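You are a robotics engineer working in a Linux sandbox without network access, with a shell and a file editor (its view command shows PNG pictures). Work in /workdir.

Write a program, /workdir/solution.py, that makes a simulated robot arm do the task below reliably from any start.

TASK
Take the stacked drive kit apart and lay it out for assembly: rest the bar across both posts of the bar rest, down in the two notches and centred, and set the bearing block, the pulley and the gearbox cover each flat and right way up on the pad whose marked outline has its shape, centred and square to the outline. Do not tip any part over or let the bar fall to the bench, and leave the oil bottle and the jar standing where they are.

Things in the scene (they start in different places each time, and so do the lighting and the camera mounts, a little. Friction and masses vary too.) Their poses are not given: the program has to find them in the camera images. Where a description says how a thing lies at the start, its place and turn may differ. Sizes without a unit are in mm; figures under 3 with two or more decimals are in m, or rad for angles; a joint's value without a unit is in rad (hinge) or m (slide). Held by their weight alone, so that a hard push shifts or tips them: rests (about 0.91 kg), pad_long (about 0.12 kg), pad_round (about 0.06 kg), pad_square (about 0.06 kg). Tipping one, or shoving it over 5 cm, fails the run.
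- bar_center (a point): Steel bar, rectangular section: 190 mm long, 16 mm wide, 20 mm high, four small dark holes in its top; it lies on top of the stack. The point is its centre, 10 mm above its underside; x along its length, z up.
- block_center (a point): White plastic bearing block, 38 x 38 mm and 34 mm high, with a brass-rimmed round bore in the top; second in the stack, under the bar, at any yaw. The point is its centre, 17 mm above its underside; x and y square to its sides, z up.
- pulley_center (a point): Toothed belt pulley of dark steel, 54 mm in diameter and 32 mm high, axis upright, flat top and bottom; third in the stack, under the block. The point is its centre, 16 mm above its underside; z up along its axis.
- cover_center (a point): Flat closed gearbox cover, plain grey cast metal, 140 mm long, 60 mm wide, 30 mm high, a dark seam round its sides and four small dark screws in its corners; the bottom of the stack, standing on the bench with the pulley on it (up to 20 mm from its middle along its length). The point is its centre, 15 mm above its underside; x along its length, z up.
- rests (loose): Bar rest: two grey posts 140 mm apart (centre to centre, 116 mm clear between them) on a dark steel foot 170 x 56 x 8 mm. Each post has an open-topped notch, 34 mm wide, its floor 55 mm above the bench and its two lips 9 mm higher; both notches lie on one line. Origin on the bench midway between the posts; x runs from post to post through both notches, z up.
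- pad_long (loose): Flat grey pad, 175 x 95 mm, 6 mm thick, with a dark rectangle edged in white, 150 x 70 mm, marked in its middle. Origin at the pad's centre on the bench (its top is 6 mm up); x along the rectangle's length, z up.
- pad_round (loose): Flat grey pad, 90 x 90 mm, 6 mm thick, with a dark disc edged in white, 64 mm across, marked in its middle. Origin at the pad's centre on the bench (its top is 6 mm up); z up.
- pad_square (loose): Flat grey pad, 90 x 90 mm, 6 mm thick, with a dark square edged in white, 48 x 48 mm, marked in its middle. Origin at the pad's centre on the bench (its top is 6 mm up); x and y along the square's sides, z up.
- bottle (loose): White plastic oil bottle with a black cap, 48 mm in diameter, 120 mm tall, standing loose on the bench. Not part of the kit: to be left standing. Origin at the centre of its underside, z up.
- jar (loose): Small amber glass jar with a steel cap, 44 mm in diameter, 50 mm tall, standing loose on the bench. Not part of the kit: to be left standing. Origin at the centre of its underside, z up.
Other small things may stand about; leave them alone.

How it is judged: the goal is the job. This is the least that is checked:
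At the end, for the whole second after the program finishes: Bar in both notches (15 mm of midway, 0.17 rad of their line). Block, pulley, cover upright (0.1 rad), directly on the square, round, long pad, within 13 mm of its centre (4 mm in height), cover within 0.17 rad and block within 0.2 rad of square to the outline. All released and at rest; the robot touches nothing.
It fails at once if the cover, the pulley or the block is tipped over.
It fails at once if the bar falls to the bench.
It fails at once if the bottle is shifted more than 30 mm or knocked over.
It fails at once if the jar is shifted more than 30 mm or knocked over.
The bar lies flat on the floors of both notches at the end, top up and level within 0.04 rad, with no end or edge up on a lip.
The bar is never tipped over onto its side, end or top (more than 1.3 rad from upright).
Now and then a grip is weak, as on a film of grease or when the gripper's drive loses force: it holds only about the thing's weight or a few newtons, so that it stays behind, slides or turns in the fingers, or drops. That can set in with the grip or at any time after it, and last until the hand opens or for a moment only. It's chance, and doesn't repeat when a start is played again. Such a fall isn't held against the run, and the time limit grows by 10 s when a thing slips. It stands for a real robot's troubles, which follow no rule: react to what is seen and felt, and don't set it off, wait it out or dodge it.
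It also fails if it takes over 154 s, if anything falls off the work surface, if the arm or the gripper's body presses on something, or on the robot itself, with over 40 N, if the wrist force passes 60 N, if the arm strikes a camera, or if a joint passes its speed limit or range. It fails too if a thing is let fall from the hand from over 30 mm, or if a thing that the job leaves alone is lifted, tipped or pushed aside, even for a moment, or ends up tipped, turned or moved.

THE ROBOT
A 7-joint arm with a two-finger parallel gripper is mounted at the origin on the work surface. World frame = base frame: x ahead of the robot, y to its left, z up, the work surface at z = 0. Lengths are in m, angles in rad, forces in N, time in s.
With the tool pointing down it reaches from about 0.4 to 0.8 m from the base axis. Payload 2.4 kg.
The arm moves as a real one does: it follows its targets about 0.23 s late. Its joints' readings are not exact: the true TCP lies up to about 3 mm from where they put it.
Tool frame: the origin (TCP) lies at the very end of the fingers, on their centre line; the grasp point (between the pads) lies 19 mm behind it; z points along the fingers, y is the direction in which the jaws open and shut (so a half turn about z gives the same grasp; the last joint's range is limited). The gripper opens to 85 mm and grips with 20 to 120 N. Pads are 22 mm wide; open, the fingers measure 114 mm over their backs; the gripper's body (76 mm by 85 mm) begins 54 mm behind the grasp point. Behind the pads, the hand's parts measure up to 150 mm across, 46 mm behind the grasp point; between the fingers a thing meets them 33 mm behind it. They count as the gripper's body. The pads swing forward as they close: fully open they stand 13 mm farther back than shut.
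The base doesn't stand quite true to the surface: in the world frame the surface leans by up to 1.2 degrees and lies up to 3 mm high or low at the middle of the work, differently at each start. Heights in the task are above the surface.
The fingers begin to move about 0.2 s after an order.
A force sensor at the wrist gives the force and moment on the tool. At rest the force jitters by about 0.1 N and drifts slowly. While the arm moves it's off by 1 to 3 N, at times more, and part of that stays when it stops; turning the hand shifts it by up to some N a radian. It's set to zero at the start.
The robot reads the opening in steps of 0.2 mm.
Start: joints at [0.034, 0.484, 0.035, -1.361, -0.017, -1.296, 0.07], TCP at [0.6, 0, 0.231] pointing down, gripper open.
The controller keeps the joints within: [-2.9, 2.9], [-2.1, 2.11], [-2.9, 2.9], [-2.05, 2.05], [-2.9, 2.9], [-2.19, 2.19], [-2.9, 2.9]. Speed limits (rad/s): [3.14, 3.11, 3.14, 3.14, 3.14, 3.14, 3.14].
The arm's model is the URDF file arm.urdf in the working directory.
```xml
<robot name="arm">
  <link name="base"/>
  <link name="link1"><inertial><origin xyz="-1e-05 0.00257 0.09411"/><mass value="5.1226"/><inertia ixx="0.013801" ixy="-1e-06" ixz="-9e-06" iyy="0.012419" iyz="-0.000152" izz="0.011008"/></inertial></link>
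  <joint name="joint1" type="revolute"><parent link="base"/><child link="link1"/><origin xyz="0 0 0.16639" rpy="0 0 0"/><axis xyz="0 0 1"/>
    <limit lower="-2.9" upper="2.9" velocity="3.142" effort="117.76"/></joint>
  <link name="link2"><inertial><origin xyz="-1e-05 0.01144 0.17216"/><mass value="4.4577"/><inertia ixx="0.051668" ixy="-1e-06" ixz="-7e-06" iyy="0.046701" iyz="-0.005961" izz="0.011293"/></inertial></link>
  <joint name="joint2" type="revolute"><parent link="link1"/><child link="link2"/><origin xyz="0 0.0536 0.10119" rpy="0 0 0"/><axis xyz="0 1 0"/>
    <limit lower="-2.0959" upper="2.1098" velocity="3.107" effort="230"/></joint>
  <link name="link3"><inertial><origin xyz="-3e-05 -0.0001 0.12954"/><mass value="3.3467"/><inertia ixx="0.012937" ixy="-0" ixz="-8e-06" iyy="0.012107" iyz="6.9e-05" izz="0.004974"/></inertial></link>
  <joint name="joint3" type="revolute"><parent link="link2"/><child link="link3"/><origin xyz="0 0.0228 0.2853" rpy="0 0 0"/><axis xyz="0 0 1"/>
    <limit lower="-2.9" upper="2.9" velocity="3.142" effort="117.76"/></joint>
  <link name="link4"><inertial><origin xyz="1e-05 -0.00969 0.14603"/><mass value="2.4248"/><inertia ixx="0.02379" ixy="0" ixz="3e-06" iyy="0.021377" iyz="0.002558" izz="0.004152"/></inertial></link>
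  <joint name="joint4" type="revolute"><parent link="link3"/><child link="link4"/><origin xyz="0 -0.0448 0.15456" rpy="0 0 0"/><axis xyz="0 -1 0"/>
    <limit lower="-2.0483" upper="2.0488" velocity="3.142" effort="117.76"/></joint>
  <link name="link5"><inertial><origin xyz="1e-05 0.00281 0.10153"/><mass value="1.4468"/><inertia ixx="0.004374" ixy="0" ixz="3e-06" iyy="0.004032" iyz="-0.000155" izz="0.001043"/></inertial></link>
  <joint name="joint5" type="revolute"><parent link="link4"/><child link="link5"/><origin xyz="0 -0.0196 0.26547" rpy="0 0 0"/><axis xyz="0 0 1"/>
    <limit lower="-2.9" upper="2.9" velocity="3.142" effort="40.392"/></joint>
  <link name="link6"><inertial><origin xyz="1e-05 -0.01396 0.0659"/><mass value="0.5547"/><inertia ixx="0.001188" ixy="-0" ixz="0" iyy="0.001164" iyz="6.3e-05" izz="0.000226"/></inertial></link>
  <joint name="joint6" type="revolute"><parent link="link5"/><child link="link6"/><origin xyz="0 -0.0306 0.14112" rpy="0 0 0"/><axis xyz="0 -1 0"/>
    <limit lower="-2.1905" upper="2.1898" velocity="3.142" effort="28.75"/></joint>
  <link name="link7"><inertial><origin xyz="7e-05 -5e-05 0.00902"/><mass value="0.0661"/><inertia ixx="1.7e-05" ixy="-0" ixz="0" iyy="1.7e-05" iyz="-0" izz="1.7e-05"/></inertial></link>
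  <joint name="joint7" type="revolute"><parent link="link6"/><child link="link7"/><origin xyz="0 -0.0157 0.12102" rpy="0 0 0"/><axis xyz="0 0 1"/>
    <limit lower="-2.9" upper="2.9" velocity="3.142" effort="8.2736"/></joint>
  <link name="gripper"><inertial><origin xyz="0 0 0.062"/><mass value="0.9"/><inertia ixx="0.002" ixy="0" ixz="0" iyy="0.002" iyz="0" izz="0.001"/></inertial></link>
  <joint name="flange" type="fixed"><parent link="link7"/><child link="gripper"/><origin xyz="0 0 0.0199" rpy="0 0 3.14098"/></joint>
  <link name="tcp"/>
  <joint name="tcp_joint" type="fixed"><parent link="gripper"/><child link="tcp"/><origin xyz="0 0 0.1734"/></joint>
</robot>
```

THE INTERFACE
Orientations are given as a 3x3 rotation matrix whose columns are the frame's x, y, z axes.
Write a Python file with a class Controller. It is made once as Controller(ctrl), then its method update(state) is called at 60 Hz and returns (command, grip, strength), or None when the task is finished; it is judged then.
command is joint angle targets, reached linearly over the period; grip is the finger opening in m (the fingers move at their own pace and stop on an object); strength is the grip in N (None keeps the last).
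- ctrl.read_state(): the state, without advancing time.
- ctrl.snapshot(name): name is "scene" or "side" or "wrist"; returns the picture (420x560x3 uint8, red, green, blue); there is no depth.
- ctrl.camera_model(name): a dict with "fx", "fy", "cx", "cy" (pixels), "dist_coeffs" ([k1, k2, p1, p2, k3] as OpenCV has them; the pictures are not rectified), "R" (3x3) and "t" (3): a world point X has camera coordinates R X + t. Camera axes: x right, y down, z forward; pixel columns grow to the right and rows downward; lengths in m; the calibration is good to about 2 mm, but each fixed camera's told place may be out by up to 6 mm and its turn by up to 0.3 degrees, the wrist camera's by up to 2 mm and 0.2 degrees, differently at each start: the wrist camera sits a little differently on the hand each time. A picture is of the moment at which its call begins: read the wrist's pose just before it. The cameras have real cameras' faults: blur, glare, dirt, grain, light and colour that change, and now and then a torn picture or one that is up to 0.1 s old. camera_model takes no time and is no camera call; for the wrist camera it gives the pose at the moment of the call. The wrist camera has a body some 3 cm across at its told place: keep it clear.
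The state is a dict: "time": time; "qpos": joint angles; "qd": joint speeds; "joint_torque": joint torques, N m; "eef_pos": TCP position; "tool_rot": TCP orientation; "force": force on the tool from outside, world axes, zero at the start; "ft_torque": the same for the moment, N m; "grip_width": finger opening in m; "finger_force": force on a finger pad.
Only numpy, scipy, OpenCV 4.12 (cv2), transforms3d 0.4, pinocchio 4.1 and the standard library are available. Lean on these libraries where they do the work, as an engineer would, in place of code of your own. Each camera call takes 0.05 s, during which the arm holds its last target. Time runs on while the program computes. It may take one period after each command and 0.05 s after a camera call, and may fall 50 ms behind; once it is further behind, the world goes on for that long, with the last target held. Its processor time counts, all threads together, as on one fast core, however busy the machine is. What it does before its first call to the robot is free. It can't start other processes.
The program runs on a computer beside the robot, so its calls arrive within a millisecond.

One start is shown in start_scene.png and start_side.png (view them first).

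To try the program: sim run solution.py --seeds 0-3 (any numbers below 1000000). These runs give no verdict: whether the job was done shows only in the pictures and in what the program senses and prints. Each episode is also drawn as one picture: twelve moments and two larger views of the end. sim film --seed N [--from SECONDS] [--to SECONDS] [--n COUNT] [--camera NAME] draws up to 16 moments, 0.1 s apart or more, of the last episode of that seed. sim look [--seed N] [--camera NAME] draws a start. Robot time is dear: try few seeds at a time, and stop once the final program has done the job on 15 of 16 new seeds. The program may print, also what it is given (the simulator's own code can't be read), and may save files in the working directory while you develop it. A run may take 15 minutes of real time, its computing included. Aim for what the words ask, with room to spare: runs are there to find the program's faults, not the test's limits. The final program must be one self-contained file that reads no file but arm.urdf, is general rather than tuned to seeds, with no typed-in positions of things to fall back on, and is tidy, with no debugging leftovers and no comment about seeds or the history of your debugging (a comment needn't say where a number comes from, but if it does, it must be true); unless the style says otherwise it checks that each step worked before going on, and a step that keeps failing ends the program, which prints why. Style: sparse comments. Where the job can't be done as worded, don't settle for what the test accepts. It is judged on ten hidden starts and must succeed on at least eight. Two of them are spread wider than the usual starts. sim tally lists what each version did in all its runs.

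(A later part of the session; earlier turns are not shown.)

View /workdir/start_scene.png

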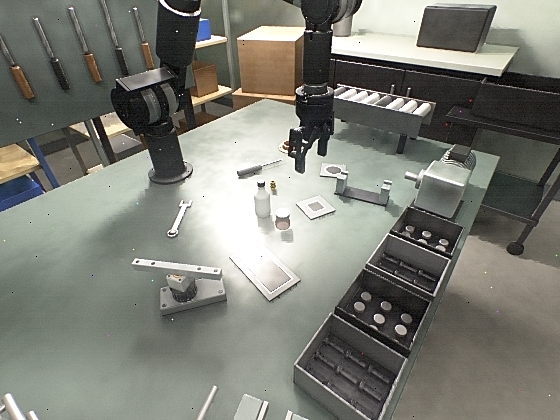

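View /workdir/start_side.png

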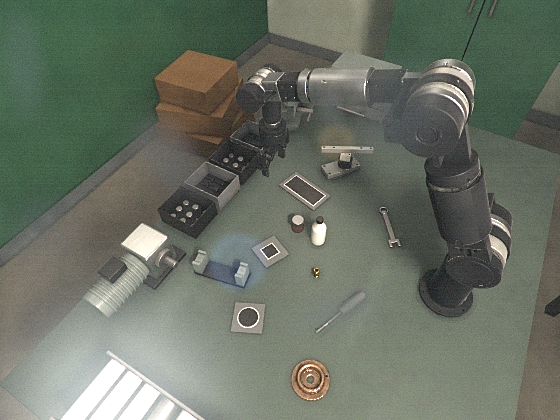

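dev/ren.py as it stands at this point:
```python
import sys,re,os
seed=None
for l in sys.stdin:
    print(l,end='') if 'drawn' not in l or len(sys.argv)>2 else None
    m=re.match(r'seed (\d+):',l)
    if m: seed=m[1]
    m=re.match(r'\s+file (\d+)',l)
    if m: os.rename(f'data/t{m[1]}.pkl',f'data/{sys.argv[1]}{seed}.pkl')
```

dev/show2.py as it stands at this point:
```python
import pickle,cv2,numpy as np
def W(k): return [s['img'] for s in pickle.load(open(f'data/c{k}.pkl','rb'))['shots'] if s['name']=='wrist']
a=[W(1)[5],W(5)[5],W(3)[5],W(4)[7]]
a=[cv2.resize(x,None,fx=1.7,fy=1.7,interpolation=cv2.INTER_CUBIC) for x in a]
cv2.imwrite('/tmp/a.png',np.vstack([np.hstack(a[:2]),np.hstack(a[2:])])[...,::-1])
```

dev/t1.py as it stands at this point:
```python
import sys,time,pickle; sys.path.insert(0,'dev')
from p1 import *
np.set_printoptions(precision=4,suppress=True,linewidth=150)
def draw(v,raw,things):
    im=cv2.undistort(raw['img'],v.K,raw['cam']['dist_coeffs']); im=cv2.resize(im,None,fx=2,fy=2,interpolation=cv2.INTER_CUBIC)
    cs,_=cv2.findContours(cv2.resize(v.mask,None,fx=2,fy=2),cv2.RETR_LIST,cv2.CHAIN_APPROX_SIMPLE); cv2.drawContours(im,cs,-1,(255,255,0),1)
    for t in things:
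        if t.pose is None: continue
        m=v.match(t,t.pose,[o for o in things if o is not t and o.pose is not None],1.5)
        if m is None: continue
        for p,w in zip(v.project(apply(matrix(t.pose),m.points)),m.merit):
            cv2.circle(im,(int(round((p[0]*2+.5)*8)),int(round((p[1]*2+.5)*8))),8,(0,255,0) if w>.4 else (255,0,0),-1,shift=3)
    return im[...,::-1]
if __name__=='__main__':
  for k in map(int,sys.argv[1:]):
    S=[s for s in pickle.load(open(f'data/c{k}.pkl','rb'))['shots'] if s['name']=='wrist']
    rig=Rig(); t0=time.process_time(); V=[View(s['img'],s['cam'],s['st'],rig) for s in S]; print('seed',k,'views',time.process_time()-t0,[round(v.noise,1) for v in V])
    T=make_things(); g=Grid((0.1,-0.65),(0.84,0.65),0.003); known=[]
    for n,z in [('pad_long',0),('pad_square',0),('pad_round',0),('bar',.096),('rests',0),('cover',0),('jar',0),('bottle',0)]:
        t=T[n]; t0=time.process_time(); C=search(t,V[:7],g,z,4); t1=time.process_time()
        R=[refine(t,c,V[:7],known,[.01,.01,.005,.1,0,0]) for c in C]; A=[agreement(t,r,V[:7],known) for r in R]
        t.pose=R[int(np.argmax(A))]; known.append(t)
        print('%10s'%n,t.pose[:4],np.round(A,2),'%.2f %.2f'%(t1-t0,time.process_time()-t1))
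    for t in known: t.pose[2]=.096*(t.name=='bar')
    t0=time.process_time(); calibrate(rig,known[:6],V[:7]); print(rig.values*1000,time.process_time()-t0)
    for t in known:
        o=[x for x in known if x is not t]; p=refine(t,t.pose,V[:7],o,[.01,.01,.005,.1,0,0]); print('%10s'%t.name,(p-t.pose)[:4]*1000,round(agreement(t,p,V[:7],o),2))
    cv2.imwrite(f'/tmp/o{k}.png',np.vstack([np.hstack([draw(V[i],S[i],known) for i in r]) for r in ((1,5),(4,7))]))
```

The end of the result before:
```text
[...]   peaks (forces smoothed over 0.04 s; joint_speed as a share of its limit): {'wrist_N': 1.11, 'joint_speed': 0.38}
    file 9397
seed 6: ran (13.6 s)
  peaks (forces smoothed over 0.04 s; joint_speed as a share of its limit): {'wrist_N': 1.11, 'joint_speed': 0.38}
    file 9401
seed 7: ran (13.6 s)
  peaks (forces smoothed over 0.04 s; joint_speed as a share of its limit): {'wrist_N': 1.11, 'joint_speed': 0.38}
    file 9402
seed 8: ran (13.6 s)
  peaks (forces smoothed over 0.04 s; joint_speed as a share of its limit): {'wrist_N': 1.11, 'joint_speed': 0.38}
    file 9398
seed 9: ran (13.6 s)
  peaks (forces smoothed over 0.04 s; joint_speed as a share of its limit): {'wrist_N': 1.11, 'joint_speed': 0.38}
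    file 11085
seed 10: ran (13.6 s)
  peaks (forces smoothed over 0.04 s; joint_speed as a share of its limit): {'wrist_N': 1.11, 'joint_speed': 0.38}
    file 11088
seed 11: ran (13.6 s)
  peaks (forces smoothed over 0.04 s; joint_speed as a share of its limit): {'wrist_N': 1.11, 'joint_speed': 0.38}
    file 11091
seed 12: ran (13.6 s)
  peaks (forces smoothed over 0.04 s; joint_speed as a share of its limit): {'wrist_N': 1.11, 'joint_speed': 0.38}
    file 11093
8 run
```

```bash
cd /workdir; export OMP_NUM_THREADS=1 OPENBLAS_NUM_THREADS=1; sed -i "s#data/c{k}#data/d{k}#; s/V\[:7\]/V/g; s/((1,5),(4,7))/((1,3),(4,6))/" dev/t1.py; for k in 0 6 7 8 9 10 11 12; do python dev/t1.py $k | head -10 > /tmp/r$k & [ $k = 8 ] && wait; done; wait; cat /tmp/r{0,6,7,8,9,10,11,12}
python - <<'E'
import pickle,cv2,numpy as np
o=[pickle.load(open(f'data/d{k}.pkl','rb'))['shots'][4]['img'] for k in (0,6,7,8,9,10,11,12)]; o.append(o[0]*0)
cv2.imwrite('/tmp/a.png',np.vstack([np.hstack(o[i:i+3]) for i in (0,3,6)])[...,::-1])
E
```

View /tmp/a.png

```text
seed 0 views 0.08936753799999997 [3.6, 3.7, 3.6, 3.7, 3.4, 2.9, 3.2, 4.0]
  pad_long [0.5782 0.1747 0.0007 0.2174] [0.33 0.16 0.17 0.17] 1.00 0.15
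pad_square [ 0.4896 -0.276   0.0036  0.9721] [0.66 0.34 0.26 0.22] 0.46 0.10
 pad_round [ 0.2816 -0.3213  0.0043  0.    ] [0.62 0.   0.11 0.07] 0.07 0.07
       bar [0.395  0.3979 0.105  1.4786] [0.4  0.21 0.25 0.2 ] 0.84 0.06
     rests [ 0.5016 -0.0436  0.0017  3.0738] [0.41 0.23 0.25 0.18] 2.27 0.19
     cover [0.3829 0.382  0.0038 1.0594] [0.31 0.28 0.21 0.13] 0.66 0.15
       jar [ 0.4985 -0.1204  0.0054  0.    ] [0.6  0.11 0.14 0.23] 0.14 0.09
    bottle [0.7019 0.0458 0.004  0.    ] [0.34 0.07 0.17 0.05] 0.19 0.09
[ 2.5101  1.7058 -2.5204 -0.5552 -0.0196 -0.0189  5.6588  0.8373 -1.1722] 0.32194089700000017
seed 6 views 0.08879535700000002 [6.0, 6.6, 5.9, 6.1, 7.1, 5.9, 6.3, 6.5]
  pad_long [0.3735 0.3824 0.0087 2.9767] [0.53 0.15 0.16 0.15] 1.01 0.17
pad_square [0.5923 0.2466 0.0065 0.4077] [0.63 0.33 0.32 0.18] 0.47 0.14
 pad_round [0.6177 0.1121 0.0061 0.    ] [0.68 0.   0.01 0.01] 0.07 0.08
       bar [0.4898 0.0945 0.1028 1.7943] [0.51 0.31 0.37 0.12] 0.85 0.11
     rests [ 0.5404 -0.3824  0.0014  3.0818] [0.37 0.11 0.14 0.27] 2.31 0.12
     cover [ 0.3762  0.3823 -0.0038  2.9664] [0.36 0.36 0.2  0.1 ] 0.66 0.13
       jar [ 0.5228 -0.1454  0.0055  0.    ] [0.58 0.11 0.14 0.2 ] 0.13 0.08
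    bottle [ 0.3702 -0.3151  0.0012  0.    ] [0.26 0.08 0.08 0.04] 0.20 0.10
[ -1.5075 -10.2931   5.2039   0.458   -0.3129  -0.1005   4.7776  -2.5108  -1.537 ] 0.30059046099999964
seed 7 views 0.09711857599999996 [2.5, 2.3, 2.1, 2.5, 2.3, 2.3, 2.4, 2.4]
  pad_long [ 0.5741 -0.0152  0.0051  0.3143] [0.72 0.14 0.24 0.23] 1.00 0.21
pad_square [0.6023 0.1394 0.0045 1.2947] [0.57 0.37 0.55 0.52] 0.47 0.12
 pad_round [ 0.6279 -0.2465  0.0018  0.    ] [0.72 0.2  0.   0.16] 0.07 0.05
       bar [ 0.3519 -0.3899  0.0973  1.42  ] [0.63 0.45 0.5  0.38] 0.85 0.07
     rests [0.4583 0.2548 0.0012 0.2883] [0.46 0.14 0.33 0.25] 2.31 0.18
     cover [ 0.3498 -0.3985 -0.0029  0.5842] [0.42 0.3  0.27 0.18] 0.67 0.15
       jar [ 0.4595 -0.1667  0.002   0.    ] [0.66 0.28 0.13 0.13] 0.13 0.07
    bottle [0.6097 0.2464 0.0024 0.    ] [0.3  0.1  0.24 0.13] 0.19 0.07
[ -4.8129 -14.3741   6.0671  -0.3108  -0.522   -0.1552   3.6793  -1.1091  -2.3755] 0.34394812400000063
seed 8 views 0.09742022500000003 [2.4, 2.8, 2.3, 2.4, 2.4, 2.4, 2.2, 2.4]
  pad_long [ 0.6014 -0.0496  0.0031  3.0019] [0.65 0.2  0.2  0.21] 1.00 0.22
pad_square [0.3466 0.2799 0.0039 1.266 ] [0.63 0.35 0.35 0.31] 0.46 0.11
 pad_round [0.542  0.3438 0.0021 0.    ] [0.62 0.22 0.18 0.  ] 0.07 0.05
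       bar [0.4723 0.1064 0.0994 2.2853] [0.47 0.37 0.33 0.19] 0.88 0.12
     rests [ 0.6124 -0.3703  0.0017  0.0851] [0.54 0.36 0.21 0.37] 2.32 0.13
     cover [0.4689 0.1089 0.0017 1.8972] [0.42 0.29 0.26 0.16] 0.68 0.15
       jar [ 0.4444 -0.1153  0.0045  0.    ] [0.57 0.24 0.24 0.14] 0.14 0.06
    bottle [ 0.42   -0.3615 -0.0003  0.    ] [0.31 0.19 0.24 0.12] 0.19 0.07
[ 5.2789  5.4262 -0.2418 -0.6303 -0.4637 -0.1904  7.4872 -1.0623 -2.0245] 0.33780306999999965
seed 9 views 0.08779162800000001 [2.6, 3.0, 3.0, 2.9, 2.9, 3.2, 2.8, 3.0]
  pad_long [0.5391 0.0398 0.0007 0.4081] [0.72 0.36 0.26 0.2 ] 0.94 0.19
pad_square [0.4792 0.1814 0.0001 1.0389] [0.69 0.52 0.43 0.39] 0.43 0.10
 pad_round [ 0.6913  0.121  -0.0011  0.    ] [0.74 0.15 0.   0.  ] 0.07 0.06
       bar [ 0.4621 -0.3979  0.1001  0.0483] [0.53 0.38 0.41 0.17] 0.83 0.06
     rests [0.4174 0.3676 0.0004 0.1044] [0.4  0.18 0.14 0.31] 2.29 0.17
     cover [ 0.4518 -0.3951  0.0036  1.6709] [0.47 0.29 0.25 0.28] 0.62 0.12
       jar [ 0.489  -0.1128  0.0028  0.    ] [0.63 0.14 0.06 0.21] 0.13 0.07
    bottle [ 0.5867 -0.2501  0.0005  0.    ] [0.35 0.08 0.03 0.15] 0.19 0.09
[ 6.7913  9.5195 -6.5436  0.3278 -0.5773 -0.2312  4.369  -1.3303  0.0238] 0.3190355650000001
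seed 10 views 0.09412779199999999 [2.5, 2.7, 2.1, 2.4, 2.3, 2.6, 2.3, 2.7]
  pad_long [ 0.3924 -0.3232  0.0013  0.3377] [0.67 0.21 0.27 0.18] 0.93 0.14
pad_square [ 0.5547 -0.2473  0.0015  1.37  ] [0.63 0.3  0.3  0.28] 0.43 0.11
 pad_round [0.4628 0.072  0.0048 0.    ] [0.52 0.14 0.   0.  ] 0.07 0.04
       bar [0.6136 0.2907 0.1003 2.3404] [0.54 0.28 0.4  0.27] 0.85 0.07
     rests [0.4188 0.2336 0.0012 0.2276] [0.43 0.21 0.29 0.28] 2.31 0.16
     cover [0.61   0.2798 0.0002 1.3205] [0.39 0.37 0.36 0.35] 0.64 0.13
       jar [ 0.5137 -0.1424  0.003   0.    ] [0.52 0.25 0.22 0.16] 0.13 0.08
    bottle [0.6398 0.0011 0.0013 0.    ] [0.35 0.07 0.17 0.19] 0.18 0.08
[ 5.2483  7.0741  1.4332 -1.1065  0.1808  0.0273  5.219  -1.509  -1.8925] 0.33179384600000006
seed 11 views 0.08350839399999999 [4.0, 3.8, 3.3, 3.9, 3.9, 4.4, 4.0, 4.5]
  pad_long [0.5584 0.1417 0.0003 2.7636] [0.67 0.23 0.23 0.24] 0.93 0.19
pad_square [ 0.3078 -0.3155  0.0033  0.0052] [0.59 0.29 0.25 0.31] 0.42 0.10
 pad_round [ 0.4976 -0.1934  0.003   0.    ] [0.74 0.   0.   0.  ] 0.07 0.07
       bar [ 0.6039 -0.0376  0.0963  2.0449] [0.52 0.39 0.42 0.16] 0.83 0.13
     rests [ 0.3162  0.3843 -0.004   0.0214] [0.5  0.24 0.13 0.26] 2.32 0.15
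     cover [ 0.599  -0.0458 -0.0001  0.4521] [0.49 0.29 0.22 0.2 ] 0.64 0.14
       jar [ 0.4644 -0.0931  0.0016  0.    ] [0.62 0.21 0.17 0.15] 0.13 0.07
    bottle [0.5986 0.2635 0.002  0.    ] [0.36 0.1  0.17 0.12] 0.21 0.09
[-3.9627 -4.4365 -6.4512  0.2302  0.1649  0.0591  7.0221  0.6548 -3.9948] 0.37594855999999943
seed 12 views 0.085061516 [2.6, 2.5, 2.3, 2.0, 2.5, 2.6, 2.4, 2.6]
  pad_long [0.4992 0.4198 0.     2.7395] [0.53 0.28 0.27 0.14] 0.94 0.11
pad_square [ 0.6093 -0.2692  0.0006  0.0297] [0.41 0.26 0.36 0.24] 0.42 0.09
 pad_round [ 0.4304 -0.3283  0.0072  0.    ] [0.7  0.43 0.18 0.21] 0.07 0.06
       bar [0.4195 0.1279 0.0958 1.9099] [0.49 0.37 0.2  0.22] 0.82 0.07
     rests [0.6302 0.0934 0.0016 2.9105] [0.4  0.27 0.25 0.26] 2.31 0.17
     cover [ 0.5081  0.4132 -0.0054  2.7473] [0.4  0.41 0.46 0.34] 0.63 0.11
       jar [ 0.5362 -0.1506  0.0055  0.    ] [0.54 0.28 0.16 0.15] 0.13 0.08
    bottle [0.6213 0.2589 0.0039 0.    ] [0.35 0.19 0.08 0.13] 0.20 0.08
[ 7.5628  8.646  -7.4003 -0.1228  0.2978  0.0619  4.8517 -3.1266  1.6935] 0.2751390200000001
```

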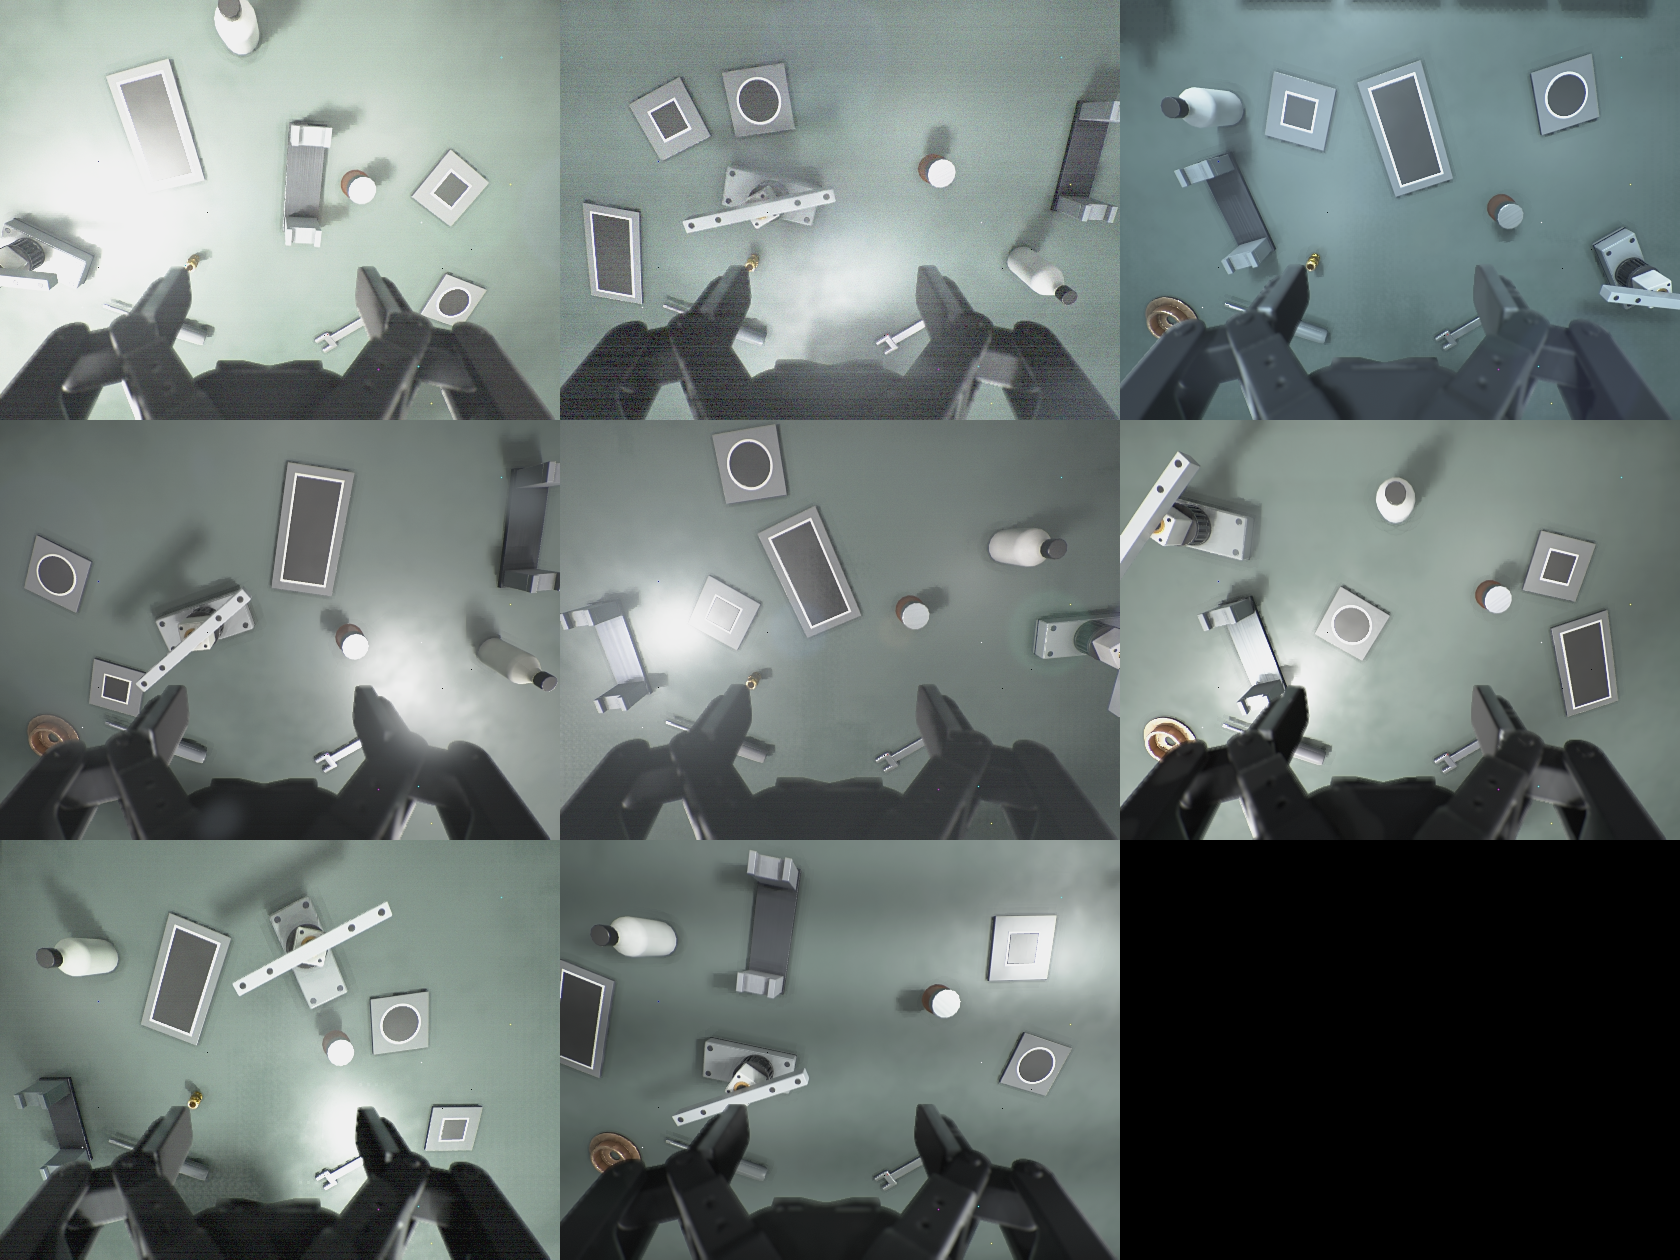

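```bash
cd /workdir; cat > dev/p2.py <<'E'


# ---------------------------------------------------------------- planning

FLIP = np.diag([1.0, -1, -1, 1])
TRANSIT = 0.16


class Arm:
    """Kinematics. Joint 3 swings the elbow aside near the base, which keeps joint 4 within its range."""
    MOVING = [0, 1, 3, 4, 5, 6]

    def __init__(self):
        self.model = pin.buildModelFromUrdf("arm.urdf")
        self.data = self.model.createData()
        self.tcp = self.model.getFrameId("tcp")
        self.limit = self.model.upperPositionLimit - 0.04

    @staticmethod
    def swing(radius):
        return -0.28 * np.logaddexp(0, (0.52 - radius) / 0.05)

    def solve(self, tool, q, swing_offset=0.0):
        q = q.copy()
        q[2] = self.swing(np.hypot(*tool[:2, 3])) + swing_offset
        for _ in range(40):
            J = pin.computeFrameJacobian(self.model, self.data, q, self.tcp, pin.LOCAL_WORLD_ALIGNED)[:, self.MOVING]
            now = pin.updateFramePlacement(self.model, self.data, self.tcp)
            error = np.r_[tool[:3, 3] - now.translation, pin.log3(tool[:3, :3] @ now.rotation.T)]
            if np.abs(error).max() < 1e-5:
                return q if np.all(np.abs(q) < self.limit) else None
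            step = np.linalg.solve(J.T @ J + 1e-6 * np.eye(6), J.T @ error)
            q[self.MOVING] += step / max(1, np.abs(step).max() / 0.4)
        return None


def azimuth(pose):
    return np.arctan2(pose[1], pose[0])


def wrist_turns(pose):
    """Whether the hand's yaw lies well within the last joint's range."""
    return -2.6 < pose[3] - azimuth(pose) + 0.75 * -Arm.swing(np.hypot(*pose[:2])) < 2.6


def path(start, end, u, bulge=0.0):
    """Poses along an arc about the base, bowed sideways by bulge."""
    u = np.atleast_1d(u)
    poses = start + u[:, None] * (end - start)
    radius, angle = ((1 - u) * f(start) + u * f(end) for f in (lambda p: np.hypot(*p[:2]), azimuth))
    chord = (end - start)[:2] / (np.linalg.norm((end - start)[:2]) + 1e-9)
    poses[:, :2] = radius[:, None] * np.c_[np.cos(angle), np.sin(angle)]
    poses[:, :2] += bulge * np.sin(np.pi * u)[:, None] * [-chord[1], chord[0]]
    return poses


def skyline(things):
    """Points on the tops of the things."""
    points = [np.zeros((0, 3))]
    for thing in things:
        for outline, _, top in thing.solids:
            rim = np.concatenate([start + along * np.arange(0, length, 0.008)[:, None]
                                  for start, along, length in zip(outline, *sides(outline))])
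            flat = np.r_[rim, (rim[::2] + outline.mean(0)) / 2, [outline.mean(0)]]
            points.append(apply(matrix(thing.pose), np.c_[flat, np.full(len(flat), top)]))
    return np.concatenate(points)


def hand_boxes(width):
    """Rows of (x centre, half length, half width, underside above the TCP): fingers, links, body, camera."""
    half = width / 2
    return np.array([[0, 0.012, half + 0.016, 0], [0, 0.015, half + 0.024, 0.03], [0, 0.02, half + 0.033, 0.048],
                     [0, 0.02, 0.076, 0.06], [0, 0.04, 0.045, 0.07], [0.05, 0.05, 0.022, 0.124]])


def gaps(poses, boxes, points):
    """Level and upright gaps between boxes carried at each pose and each point: two arrays [pose, box, point]."""
    poses = np.atleast_2d(poses)
    dx, dy, dz = (points[:, i] - poses[:, i, None, None] for i in range(3))
    c, s = (f(poses[:, 3, None, None]) for f in (np.cos, np.sin))
    centre, length, width, under = boxes.T[:, :, None]
    side = np.hypot(np.maximum(np.abs(c * dx + s * dy - centre) - length, 0), np.maximum(np.abs(c * dy - s * dx) - width, 0))
    return side, under - dz


def clearance(pose, boxes, points):
    side, up = gaps(pose, boxes, points)
    return np.hypot(side, np.maximum(up, 0)).min(initial=1)


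# ---------------------------------------------------------------- the job

class Failure(Exception):
    pass


class Slip(Exception):
    pass


class Step:
    def __init__(self, part, target, seat, width, tip, length):
        self.part, self.target = part, target
        self.seat, self.width, self.tip, self.length = seat * MM, width * MM, tip * MM, length * MM
        self.opening = min(OPEN, self.width + 0.03)


class Controller:
    def __init__(self, ctrl):
        self.arm, self.rig, self.things = Arm(), Rig(), make_things()
        t = self.things
        self.steps = [Step(t["bar"], t["rests"], seat=55, width=16, tip=4, length=190),
                      Step(t["block"], t["pad_square"], seat=6, width=38, tip=6, length=38),
                      Step(t["pulley"], t["pad_round"], seat=6, width=54, tip=6, length=54),
                      Step(t["cover"], t["pad_long"], seat=6, width=60, tip=6, length=140)]
        self.ctrl, self.state = ctrl, ctrl.read_state()
        self.q = np.array(self.state["qpos"])
        self.tool = pin.SE3(np.array(self.state["tool_rot"]), np.array(self.state["eef_pos"])).homogeneous
        self.yaw = 0.0
        self.grip, self.strength, self.held = OPEN, 60, None
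        self.program = self.run()

    def update(self, state):
        self.state = state
        try:
            next(self.program)
        except StopIteration:
            return None
        except Failure as reason:
            self.say(f"stopped: {reason}")
            return None
        return self.q, self.grip, self.strength

    def say(self, text):
        print(f"{self.state['time']:6.1f} s  {text}")

    def others(self, *left_out):
        return [t for t in self.things.values() if t.pose is not None and t not in left_out]

    # -- moving

    def hand(self, tool=None):
        """The commanded TCP pose (or the given tool's) in the bench frame, with z up."""
        pose = pose_of(np.linalg.inv(self.rig.bench) @ (self.tool if tool is None else tool) @ FLIP)
        pose[3] = self.yaw + wrap(pose[3] - self.yaw)
        return pose

    def actual(self):
        return self.hand(pin.SE3(np.array(self.state["tool_rot"]), np.array(self.state["eef_pos"])).homogeneous)

    def command(self, pose, swing_offset=0.0):
        tool = self.rig.bench @ matrix(pose) @ FLIP
        q = self.arm.solve(tool, self.q, swing_offset)
        if q is None:
            raise Failure(f"{np.round(pose[:4], 3)} is out of reach")
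        self.q, self.tool, self.yaw = q, tool, pose[3]

    def tick(self):
        yield
        if self.held and self.state["grip_width"] < self.held.width - 0.006:
            raise Slip("left the fingers")

    def wait(self, seconds):
        for _ in range(round(seconds * 60)):
            yield from self.tick()

    def settle(self):
        yield from self.wait(0.25)
        for _ in range(60):
            if np.abs(self.state["qpos"] - self.q).max() < 0.004:
                break
            yield from self.tick()
        yield from self.wait(0.12)

    def move(self, end, speed=0.6, accel=2.5, bulge=0.0):
        start = self.hand()
        offset = self.q[2] - Arm.swing(np.hypot(*self.tool[:2, 3]))
        marks = np.linspace(0, 1, 13)
        poses, joints = path(start, end, marks, bulge), [self.q]
        for u, pose in zip(marks[1:], poses[1:]):
            joints.append(self.arm.solve(self.rig.bench @ matrix(pose) @ FLIP, joints[-1], offset * (1 - u)))
            if joints[-1] is None:
                raise Failure(f"{np.round(pose[:4], 3)} is out of reach")
        length = np.linalg.norm(np.diff(poses[:, :3], axis=0), axis=1).sum() + 0.06 * abs(end[3] - start[3])
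        turn = 12 * np.abs(np.diff(joints, axis=0)).max()
        seconds = max(1.875 * length / speed, np.sqrt(5.8 * length / accel), 1.875 * turn / 2.0, 0.2)
        t = np.linspace(0, 1, int(seconds * 60) + 1)[1:]
        shares = t ** 3 * (10 - 15 * t + 6 * t * t)
        for u, pose in zip(shares, path(start, end, shares, bulge)):
            self.command(pose, offset * (1 - u))
            yield from self.tick()

    def move_z(self, z, **pace):
        pose = self.hand()
        pose[2] = z
        yield from self.move(pose, **pace)

    def travel(self, pose):
        if self.hand()[2] < TRANSIT - 0.005:
            yield from self.move_z(TRANSIT)
        yield from self.move(pose)

    def set_grip(self, width):
        self.grip = width
        yield from self.wait(0.35)
        recent = []
        while len(recent) < 8 or (np.ptp(recent[-8:]) > 0.0005 and len(recent) < 120):
            recent.append(self.state["grip_width"])
            yield from self.tick()

    # -- looking

    def picture(self):
        state, camera = self.ctrl.read_state(), self.ctrl.camera_model("wrist")
        return View(self.ctrl.snapshot("wrist"), camera, state, self.rig)

    def view_from(self, pose):
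        yield from self.travel(pose)
        yield from self.settle()
        return self.picture()

    def look(self, spot, yaw=None, aside=0.0, rise=0.08):
        """A picture of a spot, from the camera standing above it and `aside` to its left."""
        yaw = self.yaw if yaw is None else yaw
        turn = np.clip(yaw - azimuth(spot), -2.0, 1.6) + azimuth(spot)
        pose = level(*apply(matrix(level(*spot[:3], turn)), np.array([-0.04, aside, rise])), turn)
        pose[2] = max(pose[2], TRANSIT)
        radius = np.hypot(*pose[:2])
        pose[:2] *= np.clip(radius, 0.38, 0.75) / radius
        return (yield from self.view_from(pose))

    def best_fit(self, thing, views, starts, spread):
        others = self.others(thing)
        poses = [refine(thing, start, views, others, spread) for start in starts]
        return sorted(((agreement(thing, pose, views, others), pose) for pose in poses), key=lambda fit: -fit[0])

    def survey(self):
        views = [self.picture()]
        for angle, radius, turn in [(-0.4, 0.62, 0.3), (-0.85, 0.5, -0.3), (-0.4, 0.44, -0.5), (0, 0.52, 0),
                                    (0.4, 0.44, 0.5), (0.85, 0.5, 0.3), (0.4, 0.62, -0.3)]:
            views.append((yield from self.view_from(level(radius * np.cos(angle), radius * np.sin(angle), 0.31, angle + turn))))
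        t = self.things
        bench = Grid((0.1, -0.65), (0.84, 0.65), 0.003)
        for name in ("pad_long", "pad_round", "pad_square", "bar", "cover", "rests", "jar", "bottle"):
            thing, z = t[name], 0.096 if name == "bar" else 0
            grid = Grid(t["bar"].pose[:2] - 0.12, t["bar"].pose[:2] + 0.12, 0.002) if name == "cover" else bench
            starts = search(thing, views, grid, z, 8)
            if name == "cover":
                starts = [p for p in starts if np.linalg.norm(p[:2] - t["bar"].pose[:2]) < 0.05]
            else:
                starts = [p for p in starts if all(np.linalg.norm(p[:2] - o.pose[:2]) > 0.06 for o in self.others())]
            fits = self.best_fit(thing, views, starts[:4], [0.01, 0.01, 0.005, 0.1, 0, 0])
            self.say(f"{name} {np.round(fits[0][1][:4], 4)} {np.round([f[0] for f in fits], 2)}")
            thing.pose = fits[0][1]
            thing.pose[2] = z
            if name in ("pad_square", "rests"):
                calibrate(self.rig, self.others(), views)
        t["block"].pose = level(*t["bar"].pose[:2], 0.062, 0)
        t["pulley"].pose = level(*t["bar"].pose[:2], 0.03, 0)
        self.say(f"rig {np.round(self.rig.values * 1000, 1)}")

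    def find(self, step):
        part = step.part
        spot = part.pose[:3] + [0, 0, part.height]
        yaw = self.yaw + wrap(part.pose[3] - self.yaw, part.period) if step.length > step.width else None
        views = []
        for aside in (0.06, -0.03):
            views.append((yield from self.look(spot, yaw, aside)))
        grid = Grid(part.pose[:2] - part.radius - 0.04, part.pose[:2] + part.radius + 0.04, 0.0015)
        fits = self.best_fit(part, views, search(part, views, grid, part.pose[2], 3), [0.005, 0.005, 0.003, 0.1, 0, 0])
        self.say(f"{part.name} {np.round(fits[0][1][:4], 4)} was {np.round(part.pose[:4], 4)} {np.round([f[0] for f in fits], 2)}")
        z = part.pose[2]
        part.pose = refine(part, np.r_[fits[0][1][:2], z, fits[0][1][3:]], views, self.others(part), [0.005, 0.005, 0, 0.1, 0, 0])

    # -- handling

    def plan(self, step):
        """The hand's poses for picking and placing that leave the most room."""
        part, target = step.part, step.target
        points = skyline(self.others(part))
        tip = step.tip - tip_setback(step.width)

        def options(pose, z, period, opening):
            near = points[points[:, 2] > z + 0.003]
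            found = []
            for yaw in pose[3] + np.arange(-24, 25) * (period or np.pi / 12):
                hand = level(pose[0], pose[1], z + tip, yaw)
                if wrist_turns(hand):
                    found.append((clearance(hand, hand_boxes(opening), near), hand))
            return found

        picks = options(part.pose, part.pose[2], part.period, step.opening)
        places = options(target.pose, step.seat, target.period, step.opening)

        def cost(pair):
            (room_a, a), (room_b, b) = pair
            return (-100 * (min(room_a, 0.035) + min(room_b, 0.035))
                    + 0.3 * abs(a[3] - b[3]) + 0.15 * abs(a[3] - self.yaw) + 0.1 * abs(b[3] - azimuth(b)))

        (room_a, pick), (room_b, place) = min(((a, b) for a in picks for b in places), key=cost)
        self.say(f"room {room_a:.3f} {room_b:.3f} yaws {pick[3]:.2f} {place[3]:.2f}")
        return pick, place

    def route(self, step, start, end):
        """The height and bow of the carry: low, and over as little as can be."""
        under = tip_setback(step.width) - step.tip
        boxes = np.r_[[[0, step.length / 2, step.width / 2, under]], hand_boxes(step.width)]
        points = skyline(self.others(step.part))
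        best = None
        for bulge in (0, 0.05, -0.05, 0.1, -0.1, 0.16, -0.16):
            poses = path(start, end, np.linspace(0, 1, 40), bulge)
            poses[:, 2] = 0
            radius = np.hypot(poses[:, 0], poses[:, 1])
            if bulge and (radius.min() < 0.4 or radius.max() > max(0.68, radius[0], radius[-1])):
                continue
            side, up = gaps(poses, boxes, points)
            z = max(np.where(side < 0.02, 0.018 - up, 0).max(), 0.055 - under)
            stride = np.linalg.norm(np.diff(poses[:, :2], axis=0), axis=1)
            over = np.where(side[1:, 0] < 0.02, 0.02 + points[:, 2], 0).max(1)
            cost = 3 * z + stride @ (0.3 + 25 * over)
            if best is None or cost < best[0]:
                best = cost, z, bulge
        return best[1:]

    def force(self):
        readings = []
        for _ in range(8):
            yield from self.tick()
            readings.append(self.state["force"][2])
        return np.mean(readings)

    def touch_down(self, lowest):
        free = yield from self.force()
        pose = self.hand()
        while pose[2] > lowest:
            pose[2] -= 0.008 / 60
            self.command(pose)
            yield from self.tick()
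            if self.state["force"][2] - free > 5:
                pose[2] = self.actual()[2]
                self.command(pose)
                return True
        return False

    def transfer(self, step):
        pick, place = self.plan(step)
        self.grip = step.opening
        above = pick.copy()
        above[2] = TRANSIT
        yield from self.travel(above)
        yield from self.move(pick, speed=0.25, accel=1)
        yield from self.settle()
        self.note("open")
        yield from self.set_grip(0)
        self.say(f"gripped {self.state['grip_width']:.4f} {self.state['finger_force']:.1f} {np.round(self.state['force'], 1)}")
        self.held = step
        self.note("grip")
        z, bulge = self.route(step, pick, place)
        self.say(f"route {z:.3f} {bulge}")
        yield from self.move_z(z, speed=0.2, accel=0.8)
        yield from self.settle()
        self.note("lift")
        yield from self.move(np.r_[place[:2], z, place[3:]], speed=0.35, accel=0.8, bulge=bulge)
        yield from self.settle()
        self.note("arrive")
        yield from self.move_z(place[2] + 0.006, speed=0.2, accel=0.8)
        yield from self.settle()
        self.note("near")
        touched = yield from self.touch_down(place[2] - 0.008)
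        self.say(f"touched {touched} {1000 * (self.actual()[2] - place[2]):.1f}")
        yield from self.wait(0.2)
        self.held = None
        yield from self.set_grip(step.opening)
        step.part.pose = level(*place[:2], step.seat, place[3])
        yield from self.move_z(TRANSIT, speed=0.3)
        self.grip = OPEN

    def note(self, tag):
        pass

    def run(self):
        yield from self.survey()
        for step in self.steps:
            yield from self.find(step)
            try:
                yield from self.transfer(step)
            except Slip as slip:
                self.held = None
                self.say(f"slip {slip}")
                yield from self.wait(1)
                self.note("slip")
                yield from self.set_grip(OPEN)
                for aside in (0.06, -0.06):
                    yield from self.look(np.r_[self.hand()[:2], 0.1], None, aside, 0.12)
                raise Failure("slip")
            view = yield from self.look(step.part.pose[:3] + [0, 0, step.part.height])
            fit = self.best_fit(step.part, [view], [step.part.pose], [0.005, 0.005, 0.002, 0.1, 0, 0])[0]
            self.say(f"placed {np.round(1000 * (fit[1] - step.part.pose)[:4], 1)} {fit[0]:.2f}")
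E
cat > dev/wrap.py <<'E'


import os, pickle
_Base = Controller
class _Spy:
    def __init__(s, c, owner): s.c, s.o = c, owner
    def read_state(s): s.st = s.c.read_state(); return s.st
    def camera_model(s, n): s.cam = s.c.camera_model(n); return s.cam
    def snapshot(s, n):
        im = s.c.snapshot(n); o = s.o
        o.shots.append(dict(name=n, cam=s.cam, st=s.st, img=im, tag=o.tag, rig=o.rig.values.copy(), held=o.held.part.name if o.held else None,
                            poses={k: None if t.pose is None else t.pose.copy() for k, t in o.things.items()}))
        return im
class Controller(_Base):
    def __init__(s, ctrl):
        s.shots, s.log, s.tag, s.said = [], [], '', []
        super().__init__(_Spy(ctrl, s))
    def note(s, tag):
        s.tag = tag; s.picture(); s.tag = ''
    def say(s, t):
        s.said.append((s.state['time'], t)); super().say(t)
    def update(s, st):
        try: r = super().update(st)
        except Exception:
            import traceback; print(traceback.format_exc()); r = None
        s.log.append((st, s.tool.copy(), s.grip, s.held.part.name if s.held else None))
        if r is None:
            pickle.dump(dict(shots=s.shots, log=s.log, said=s.said), open('data/t%d.pkl' % os.getpid(), 'wb')); print('file', os.getpid())
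        return r
E
cat > dev/go.sh <<'E'
#!/bin/bash
cd /workdir; cat dev/p1.py dev/p2.py > solution.py; cat solution.py dev/wrap.py $3 > dev/logged.py
sim run dev/logged.py --seeds $2 | python dev/ren.py $1 x
E
chmod +x dev/go.sh; dev/go.sh e 1,2,7,8
```

```text
seed 1: ran (71.52 s, 6.73 s of it while the program computed)
  peaks (forces smoothed over 0.04 s; joint_speed as a share of its limit): {'wrist_N': 13.11, 'joint_speed': 0.6}
  printed:
       9.8 s  pad_long [0.5369 0.1812 0.0045 3.0404] [0.62 0.37 0.22 0.2 ]
       9.8 s  pad_round [ 0.6839 -0.1963  0.001   0.    ] [0.62 0.18 0.18 0.15]
       9.8 s  pad_square [ 0.458  -0.2553  0.005   0.0411] [0.66 0.32 0.31]
       9.8 s  bar [ 0.5764 -0.0656  0.0947  1.6516] [0.7  0.53 0.52 0.18]
       9.8 s  cover [ 5.7940e-01 -6.5800e-02 -1.5000e-03  2.5148e+00] [0.52 0.25 0.24 0.13]
       9.8 s  rests [ 3.173e-01  3.581e-01 -2.000e-04  2.999e+00] [0.55 0.32 0.27 0.14]
       9.8 s  jar [ 5.104e-01 -1.423e-01 -1.000e-04  0.000e+00] [0.69 0.24 0.08 0.02]
       9.8 s  bottle [ 4.897e-01  4.960e-02 -1.000e-04  0.000e+00] [0.35 0.18 0.17]
       9.8 s  rig [11.3 18.6 -1.6 -0.8 -0.4 -0.2  5.2 -3.1 -4.4]
      18.5 s  bar [ 0.5763 -0.0649  0.0954  1.6513] was [ 0.5763 -0.0657  0.096   1.6513] [0.69 0.57 0.53]
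      18.5 s  room 0.090 0.046 yaws 1.65 3.00
      21.5 s  gripped 0.0144 61.1 [ 0.3  1.3 10.6]
      21.5 s  route 0.118 0
      28.0 s  touched True 0.4
      30.4 s  placed [-0.2 -0.  -0.6  4.2] 0.56
      33.6 s  block [ 0.5702 -0.0599  0.061   0.148 ] was [ 0.5763 -0.0657  0.062   0.    ] [0.48 0.22 0.2 ]
      33.6 s  room 0.071 0.061 yaws 1.72 1.61
      35.7 s  gripped 0.0371 61.4 [ 0.6  1.8 10.7]
      35.7 s  route 0.085 -0.1
      40.8 s  touched True 0.3
      43.5 s  placed [-0.3  0.5 -0.5 11. ] 0.50
      45.9 s  pulley [ 0.572  -0.0614  0.0295  0.    ] was [ 0.5763 -0.0657  0.03    0.    ] [0.43 0.15 0.14]
      45.9 s  room 0.050 0.037 yaws 1.31 1.31
      48.3 s  gripped 0.0525 64.3 [ 0.3  1.9 13.1]
      48.3 s  route 0.057 0
      52.8 s  touched True 0.8
      55.2 s  placed [-0.9  0.  -0.2  0. ] 0.42
      57.7 s  cover [ 0.5795 -0.0654 -0.0032  2.5137] was [ 0.5797 -0.0658  0.      2.5143] [0.61 0.38 0.37]
      57.7 s  room 0.006 0.037 yaws -0.63 -0.09
      62.4 s  gripped 0.0589 70.7 [-0.4  0.8 12. ]
      62.4 s  route 0.056 -0.05
      67.6 s  touched True 0.6
      70.1 s  placed [ 0.9  1.2 -3.5 -6.2] 0.47
    file 17168
seed 2: ran (70.65 s, 7.42 s of it while the program computed)
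  peaks (forces smoothed over 0.04 s; joint_speed as a share of its limit): {'wrist_N': 13.6, 'joint_speed': 0.48}
  printed:
       9.8 s  pad_long [0.648  0.0423 0.0038 2.6839] [0.68 0.26 0.24 0.22]
       9.8 s  pad_round [0.4501 0.1358 0.0051 0.    ] [0.67 0.21 0.19 0.09]
       9.8 s  pad_square [0.5735 0.2197 0.0054 1.1395] [0.65 0.19]
       9.8 s  bar [ 0.6783 -0.1776  0.0944  0.2521] [0.68 0.47 0.28 0.23]
       9.8 s  cover [ 0.6813 -0.1851 -0.0023  2.1654] [0.51 0.33 0.21]
       9.8 s  rests [ 0.3152 -0.3042 -0.0037  2.9466] [0.58 0.32 0.3  0.09]
       9.8 s  jar [ 5.127e-01 -1.028e-01 -1.000e-04  0.000e+00] [0.7  0.22 0.15 0.14]
       9.8 s  bottle [4.533e-01 3.130e-01 4.000e-04 0.000e+00] [0.35 0.19 0.12 0.11]
       9.8 s  rig [ 1.1 -0.6 13.7  0.1  0.1  0.   7.3 -1.2 -3.1]
      18.5 s  bar [ 0.6795 -0.1765  0.0958  0.2538] was [ 0.6788 -0.1768  0.096   0.2536] [0.65 0.54 0.48]
      18.5 s  room 0.450 0.046 yaws 0.25 -0.19
      21.3 s  gripped 0.0144 61.8 [0.5 0.6 7. ]
      21.3 s  route 0.118 -0.1
      27.1 s  touched True -0.4
      29.3 s  placed [-0.1  0.  -1.2  1.2] 0.61
      32.2 s  block [ 0.6799 -0.1757  0.0601  1.2357] was [ 0.6788 -0.1768  0.062   0.    ] [0.57 0.18 0.18]
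      32.2 s  room 0.243 0.084 yaws -0.33 -0.42
      34.3 s  gripped 0.0371 61.3 [-0.6  0.   8.3]
      34.3 s  route 0.085 0.1
      40.1 s  touched True 0.2
      42.5 s  placed [ 0.5  0.2  0.3 -7. ] 0.41
      45.1 s  pulley [ 0.6788 -0.1777  0.0298  0.    ] was [ 0.6788 -0.1768  0.03    0.    ] [0.6  0.15 0.12]
      45.1 s  room 0.129 0.062 yaws -0.26 -0.26
      47.5 s  gripped 0.0525 64.5 [-0.9 -0.7 11.6]
      47.5 s  route 0.057 0
      52.9 s  touched True 0.3
      55.5 s  placed [ 0.2 -0.4  0.2  0. ] 0.48
      58.6 s  cover [ 0.6815 -0.1841 -0.0041  2.1681] was [ 0.6815 -0.1848  0.      2.1657] [0.62 0.39 0.38]
      58.6 s  room 0.101 0.100 yaws -0.97 -0.45
      61.7 s  gripped 0.0588 71.5 [-0.5  0.3 10.5]
      61.7 s  route 0.056 0.05
      66.7 s  touched True 0.5
      69.2 s  placed [ 2.1  0.2 -0.3 -3.7] 0.48
    file 17167
seed 7: ran (79.37 s, 7.42 s of it while the program computed)
  peaks (forces smoothed over 0.04 s; joint_speed as a share of its limit): {'wrist_N': 15.33, 'joint_speed': 0.61}
  printed:
       9.8 s  pad_long [ 0.5741 -0.0152  0.0051  0.3146] [0.71 0.24 0.2  0.14]
       9.8 s  pad_round [ 0.6279 -0.2465  0.0017  0.    ] [0.71 0.23 0.2  0.15]
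       9.8 s  pad_square [0.6023 0.1394 0.0045 1.2937] [0.57 0.2 ]
       9.8 s  bar [ 0.3517 -0.3904  0.0946  1.4201] [0.71 0.53 0.5  0.12]
       9.8 s  cover [ 0.35   -0.3991 -0.003   0.5706] [0.48 0.32 0.23 0.18]
       9.8 s  rests [0.4593 0.2543 0.0007 0.2891] [0.64 0.34 0.31 0.25]
       9.8 s  jar [ 4.605e-01 -1.675e-01 -1.000e-04  0.000e+00] [0.71 0.27 0.23 0.12]
       9.8 s  bottle [6.108e-01 2.475e-01 2.000e-04 0.000e+00] [0.38 0.23]
       9.8 s  rig [-1.  -9.2 13.7 -0.5 -0.6 -0.2  3.7 -1.5 -3.5]
      19.7 s  bar [ 0.3532 -0.3892  0.0939  1.4194] was [ 0.3522 -0.3903  0.096   1.419 ] [0.65 0.46 0.45]
      19.7 s  room 0.581 0.046 yaws 1.42 0.29
      22.7 s  gripped 0.0142 61.2 [-0.1  0.9 11.3]
      22.7 s  route 0.118 0.1
      29.7 s  touched True 2.0
      31.9 s  placed [-0.4 -0.7 -0.1  3. ] 0.61
      35.4 s  block [ 0.3544 -0.3955  0.0597  0.3961] was [ 0.3522 -0.3903  0.062   0.    ] [0.49 0.19 0.15]
      35.4 s  room 0.564 0.041 yaws -1.17 -1.84
      38.6 s  gripped 0.0370 61.4 [ 1.  -0.1 11.7]
      38.6 s  route 0.085 0.16
      45.4 s  touched True 1.7
      47.8 s  placed [ 0.4 -1.1  0.6 11.6] 0.40
      51.1 s  pulley [ 0.3542 -0.3976  0.03    0.    ] was [ 0.3522 -0.3903  0.03    0.    ] [0.59 0.15 0.11]
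      51.1 s  room 0.185 0.089 yaws -1.57 -1.57
      53.5 s  gripped 0.0525 62.0 [-1.3 -0.4 14.9]
      53.5 s  route 0.057 0.05
      58.6 s  touched True 0.7
      61.0 s  placed [-1.2 -0.3  0.4  0. ] 0.50
      63.6 s  cover [ 0.3504 -0.3991 -0.0053  0.5719] was [ 0.3497 -0.3994  0.      0.5686] [0.64 0.42 0.41]
      63.6 s  room 0.160 0.068 yaws 0.57 0.32
      69.4 s  gripped 0.0588 67.4 [ 0.5  0.4 13. ]
      69.4 s  route 0.069 0
      75.5 s  touched True 1.5
      77.9 s  placed [-0.2 -0.1 -2.8 -0.1] 0.54
    file 17170
seed 8: ran (69.52 s, 7.15 s of it while the program computed)
  peaks (forces smoothed over 0.04 s; joint_speed as a share of its limit): {'wrist_N': 17.67, 'joint_speed': 0.51}
  printed:
       9.8 s  pad_long [ 0.6014 -0.0497  0.0031  3.0019] [0.65 0.21 0.2  0.2 ]
       9.8 s  pad_round [0.542  0.3438 0.0021 0.    ] [0.62 0.21 0.19 0.16]
       9.8 s  pad_square [0.3465 0.2799 0.0038 1.2657] [0.64 0.35]
       9.8 s  bar [0.4716 0.1054 0.0958 2.2792] [0.71 0.55 0.48 0.18]
       9.8 s  cover [ 4.6990e-01  1.0850e-01 -1.0000e-03  1.8964e+00] [0.49 0.35 0.14 0.13]
       9.8 s  rests [ 0.6132 -0.3703 -0.0012  0.0869] [0.61 0.38 0.38 0.28]
       9.8 s  jar [ 0.4447 -0.1169  0.0009  0.    ] [0.7  0.3  0.21 0.12]
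       9.8 s  bottle [ 0.4191 -0.3627  0.0021  0.    ] [0.36 0.22 0.16 0.1 ]
       9.8 s  rig [ 5.2  5.3 -0.1 -0.7 -0.5 -0.2  7.6 -1.  -2.2]
      17.9 s  bar [0.4714 0.1051 0.0948 2.2781] was [0.4718 0.1057 0.096  2.2796] [0.65 0.52 0.47]
      17.9 s  room 0.392 0.046 yaws -0.86 0.09
      20.9 s  gripped 0.0144 61.3 [-1.   0.4 15.8]
      20.9 s  route 0.118 -0.16
      27.4 s  touched True 1.0
      29.6 s  placed [-0.4 -0.5 -0.3  5.3] 0.60
      32.9 s  block [0.4731 0.1052 0.059  0.1181] was [0.4718 0.1057 0.062  0.    ] [0.56 0.22 0.17]
      32.9 s  room 0.370 0.090 yaws 0.12 -0.30
      35.0 s  gripped 0.0370 62.1 [-0.8  0.2 15.6]
      35.0 s  route 0.085 0.05
      39.8 s  touched True 0.7
      42.4 s  placed [ 1.   0.8 -0.2  4.3] 0.37
      44.8 s  pulley [0.472  0.1052 0.0299 0.    ] was [0.4718 0.1057 0.03   0.    ] [0.61 0.13 0.12]
      44.8 s  room 0.129 0.099 yaws -0.26 -0.26
      47.1 s  gripped 0.0525 61.6 [-1.2 -0.4 17.7]
      47.1 s  route 0.057 -0.05
      52.0 s  touched True -0.1
      54.5 s  placed [ 0.9 -0.7  1.   0. ] 0.46
      56.9 s  cover [ 0.4698  0.1091 -0.0042  1.9006] was [0.47   0.1085 0.     1.8963] [0.6  0.41 0.38]
      56.9 s  room 0.097 0.097 yaws -1.24 -0.13
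      59.9 s  gripped 0.0589 66.2 [-0.6  2.5 13.3]
      59.9 s  route 0.056 0.1
      65.6 s  touched True 0.4
      68.1 s  placed [1.8 0.3 1.6 3.4] 0.46
    file 17172
seed 1 drawn, picture: /workdir/pics/film_19_1.png
seed 2 drawn, picture: /workdir/pics/film_19_2.png
seed 7 drawn, picture: /workdir/pics/film_19_7.png
seed 8 drawn, picture: /workdir/pics/film_19_8.png
4 run
```

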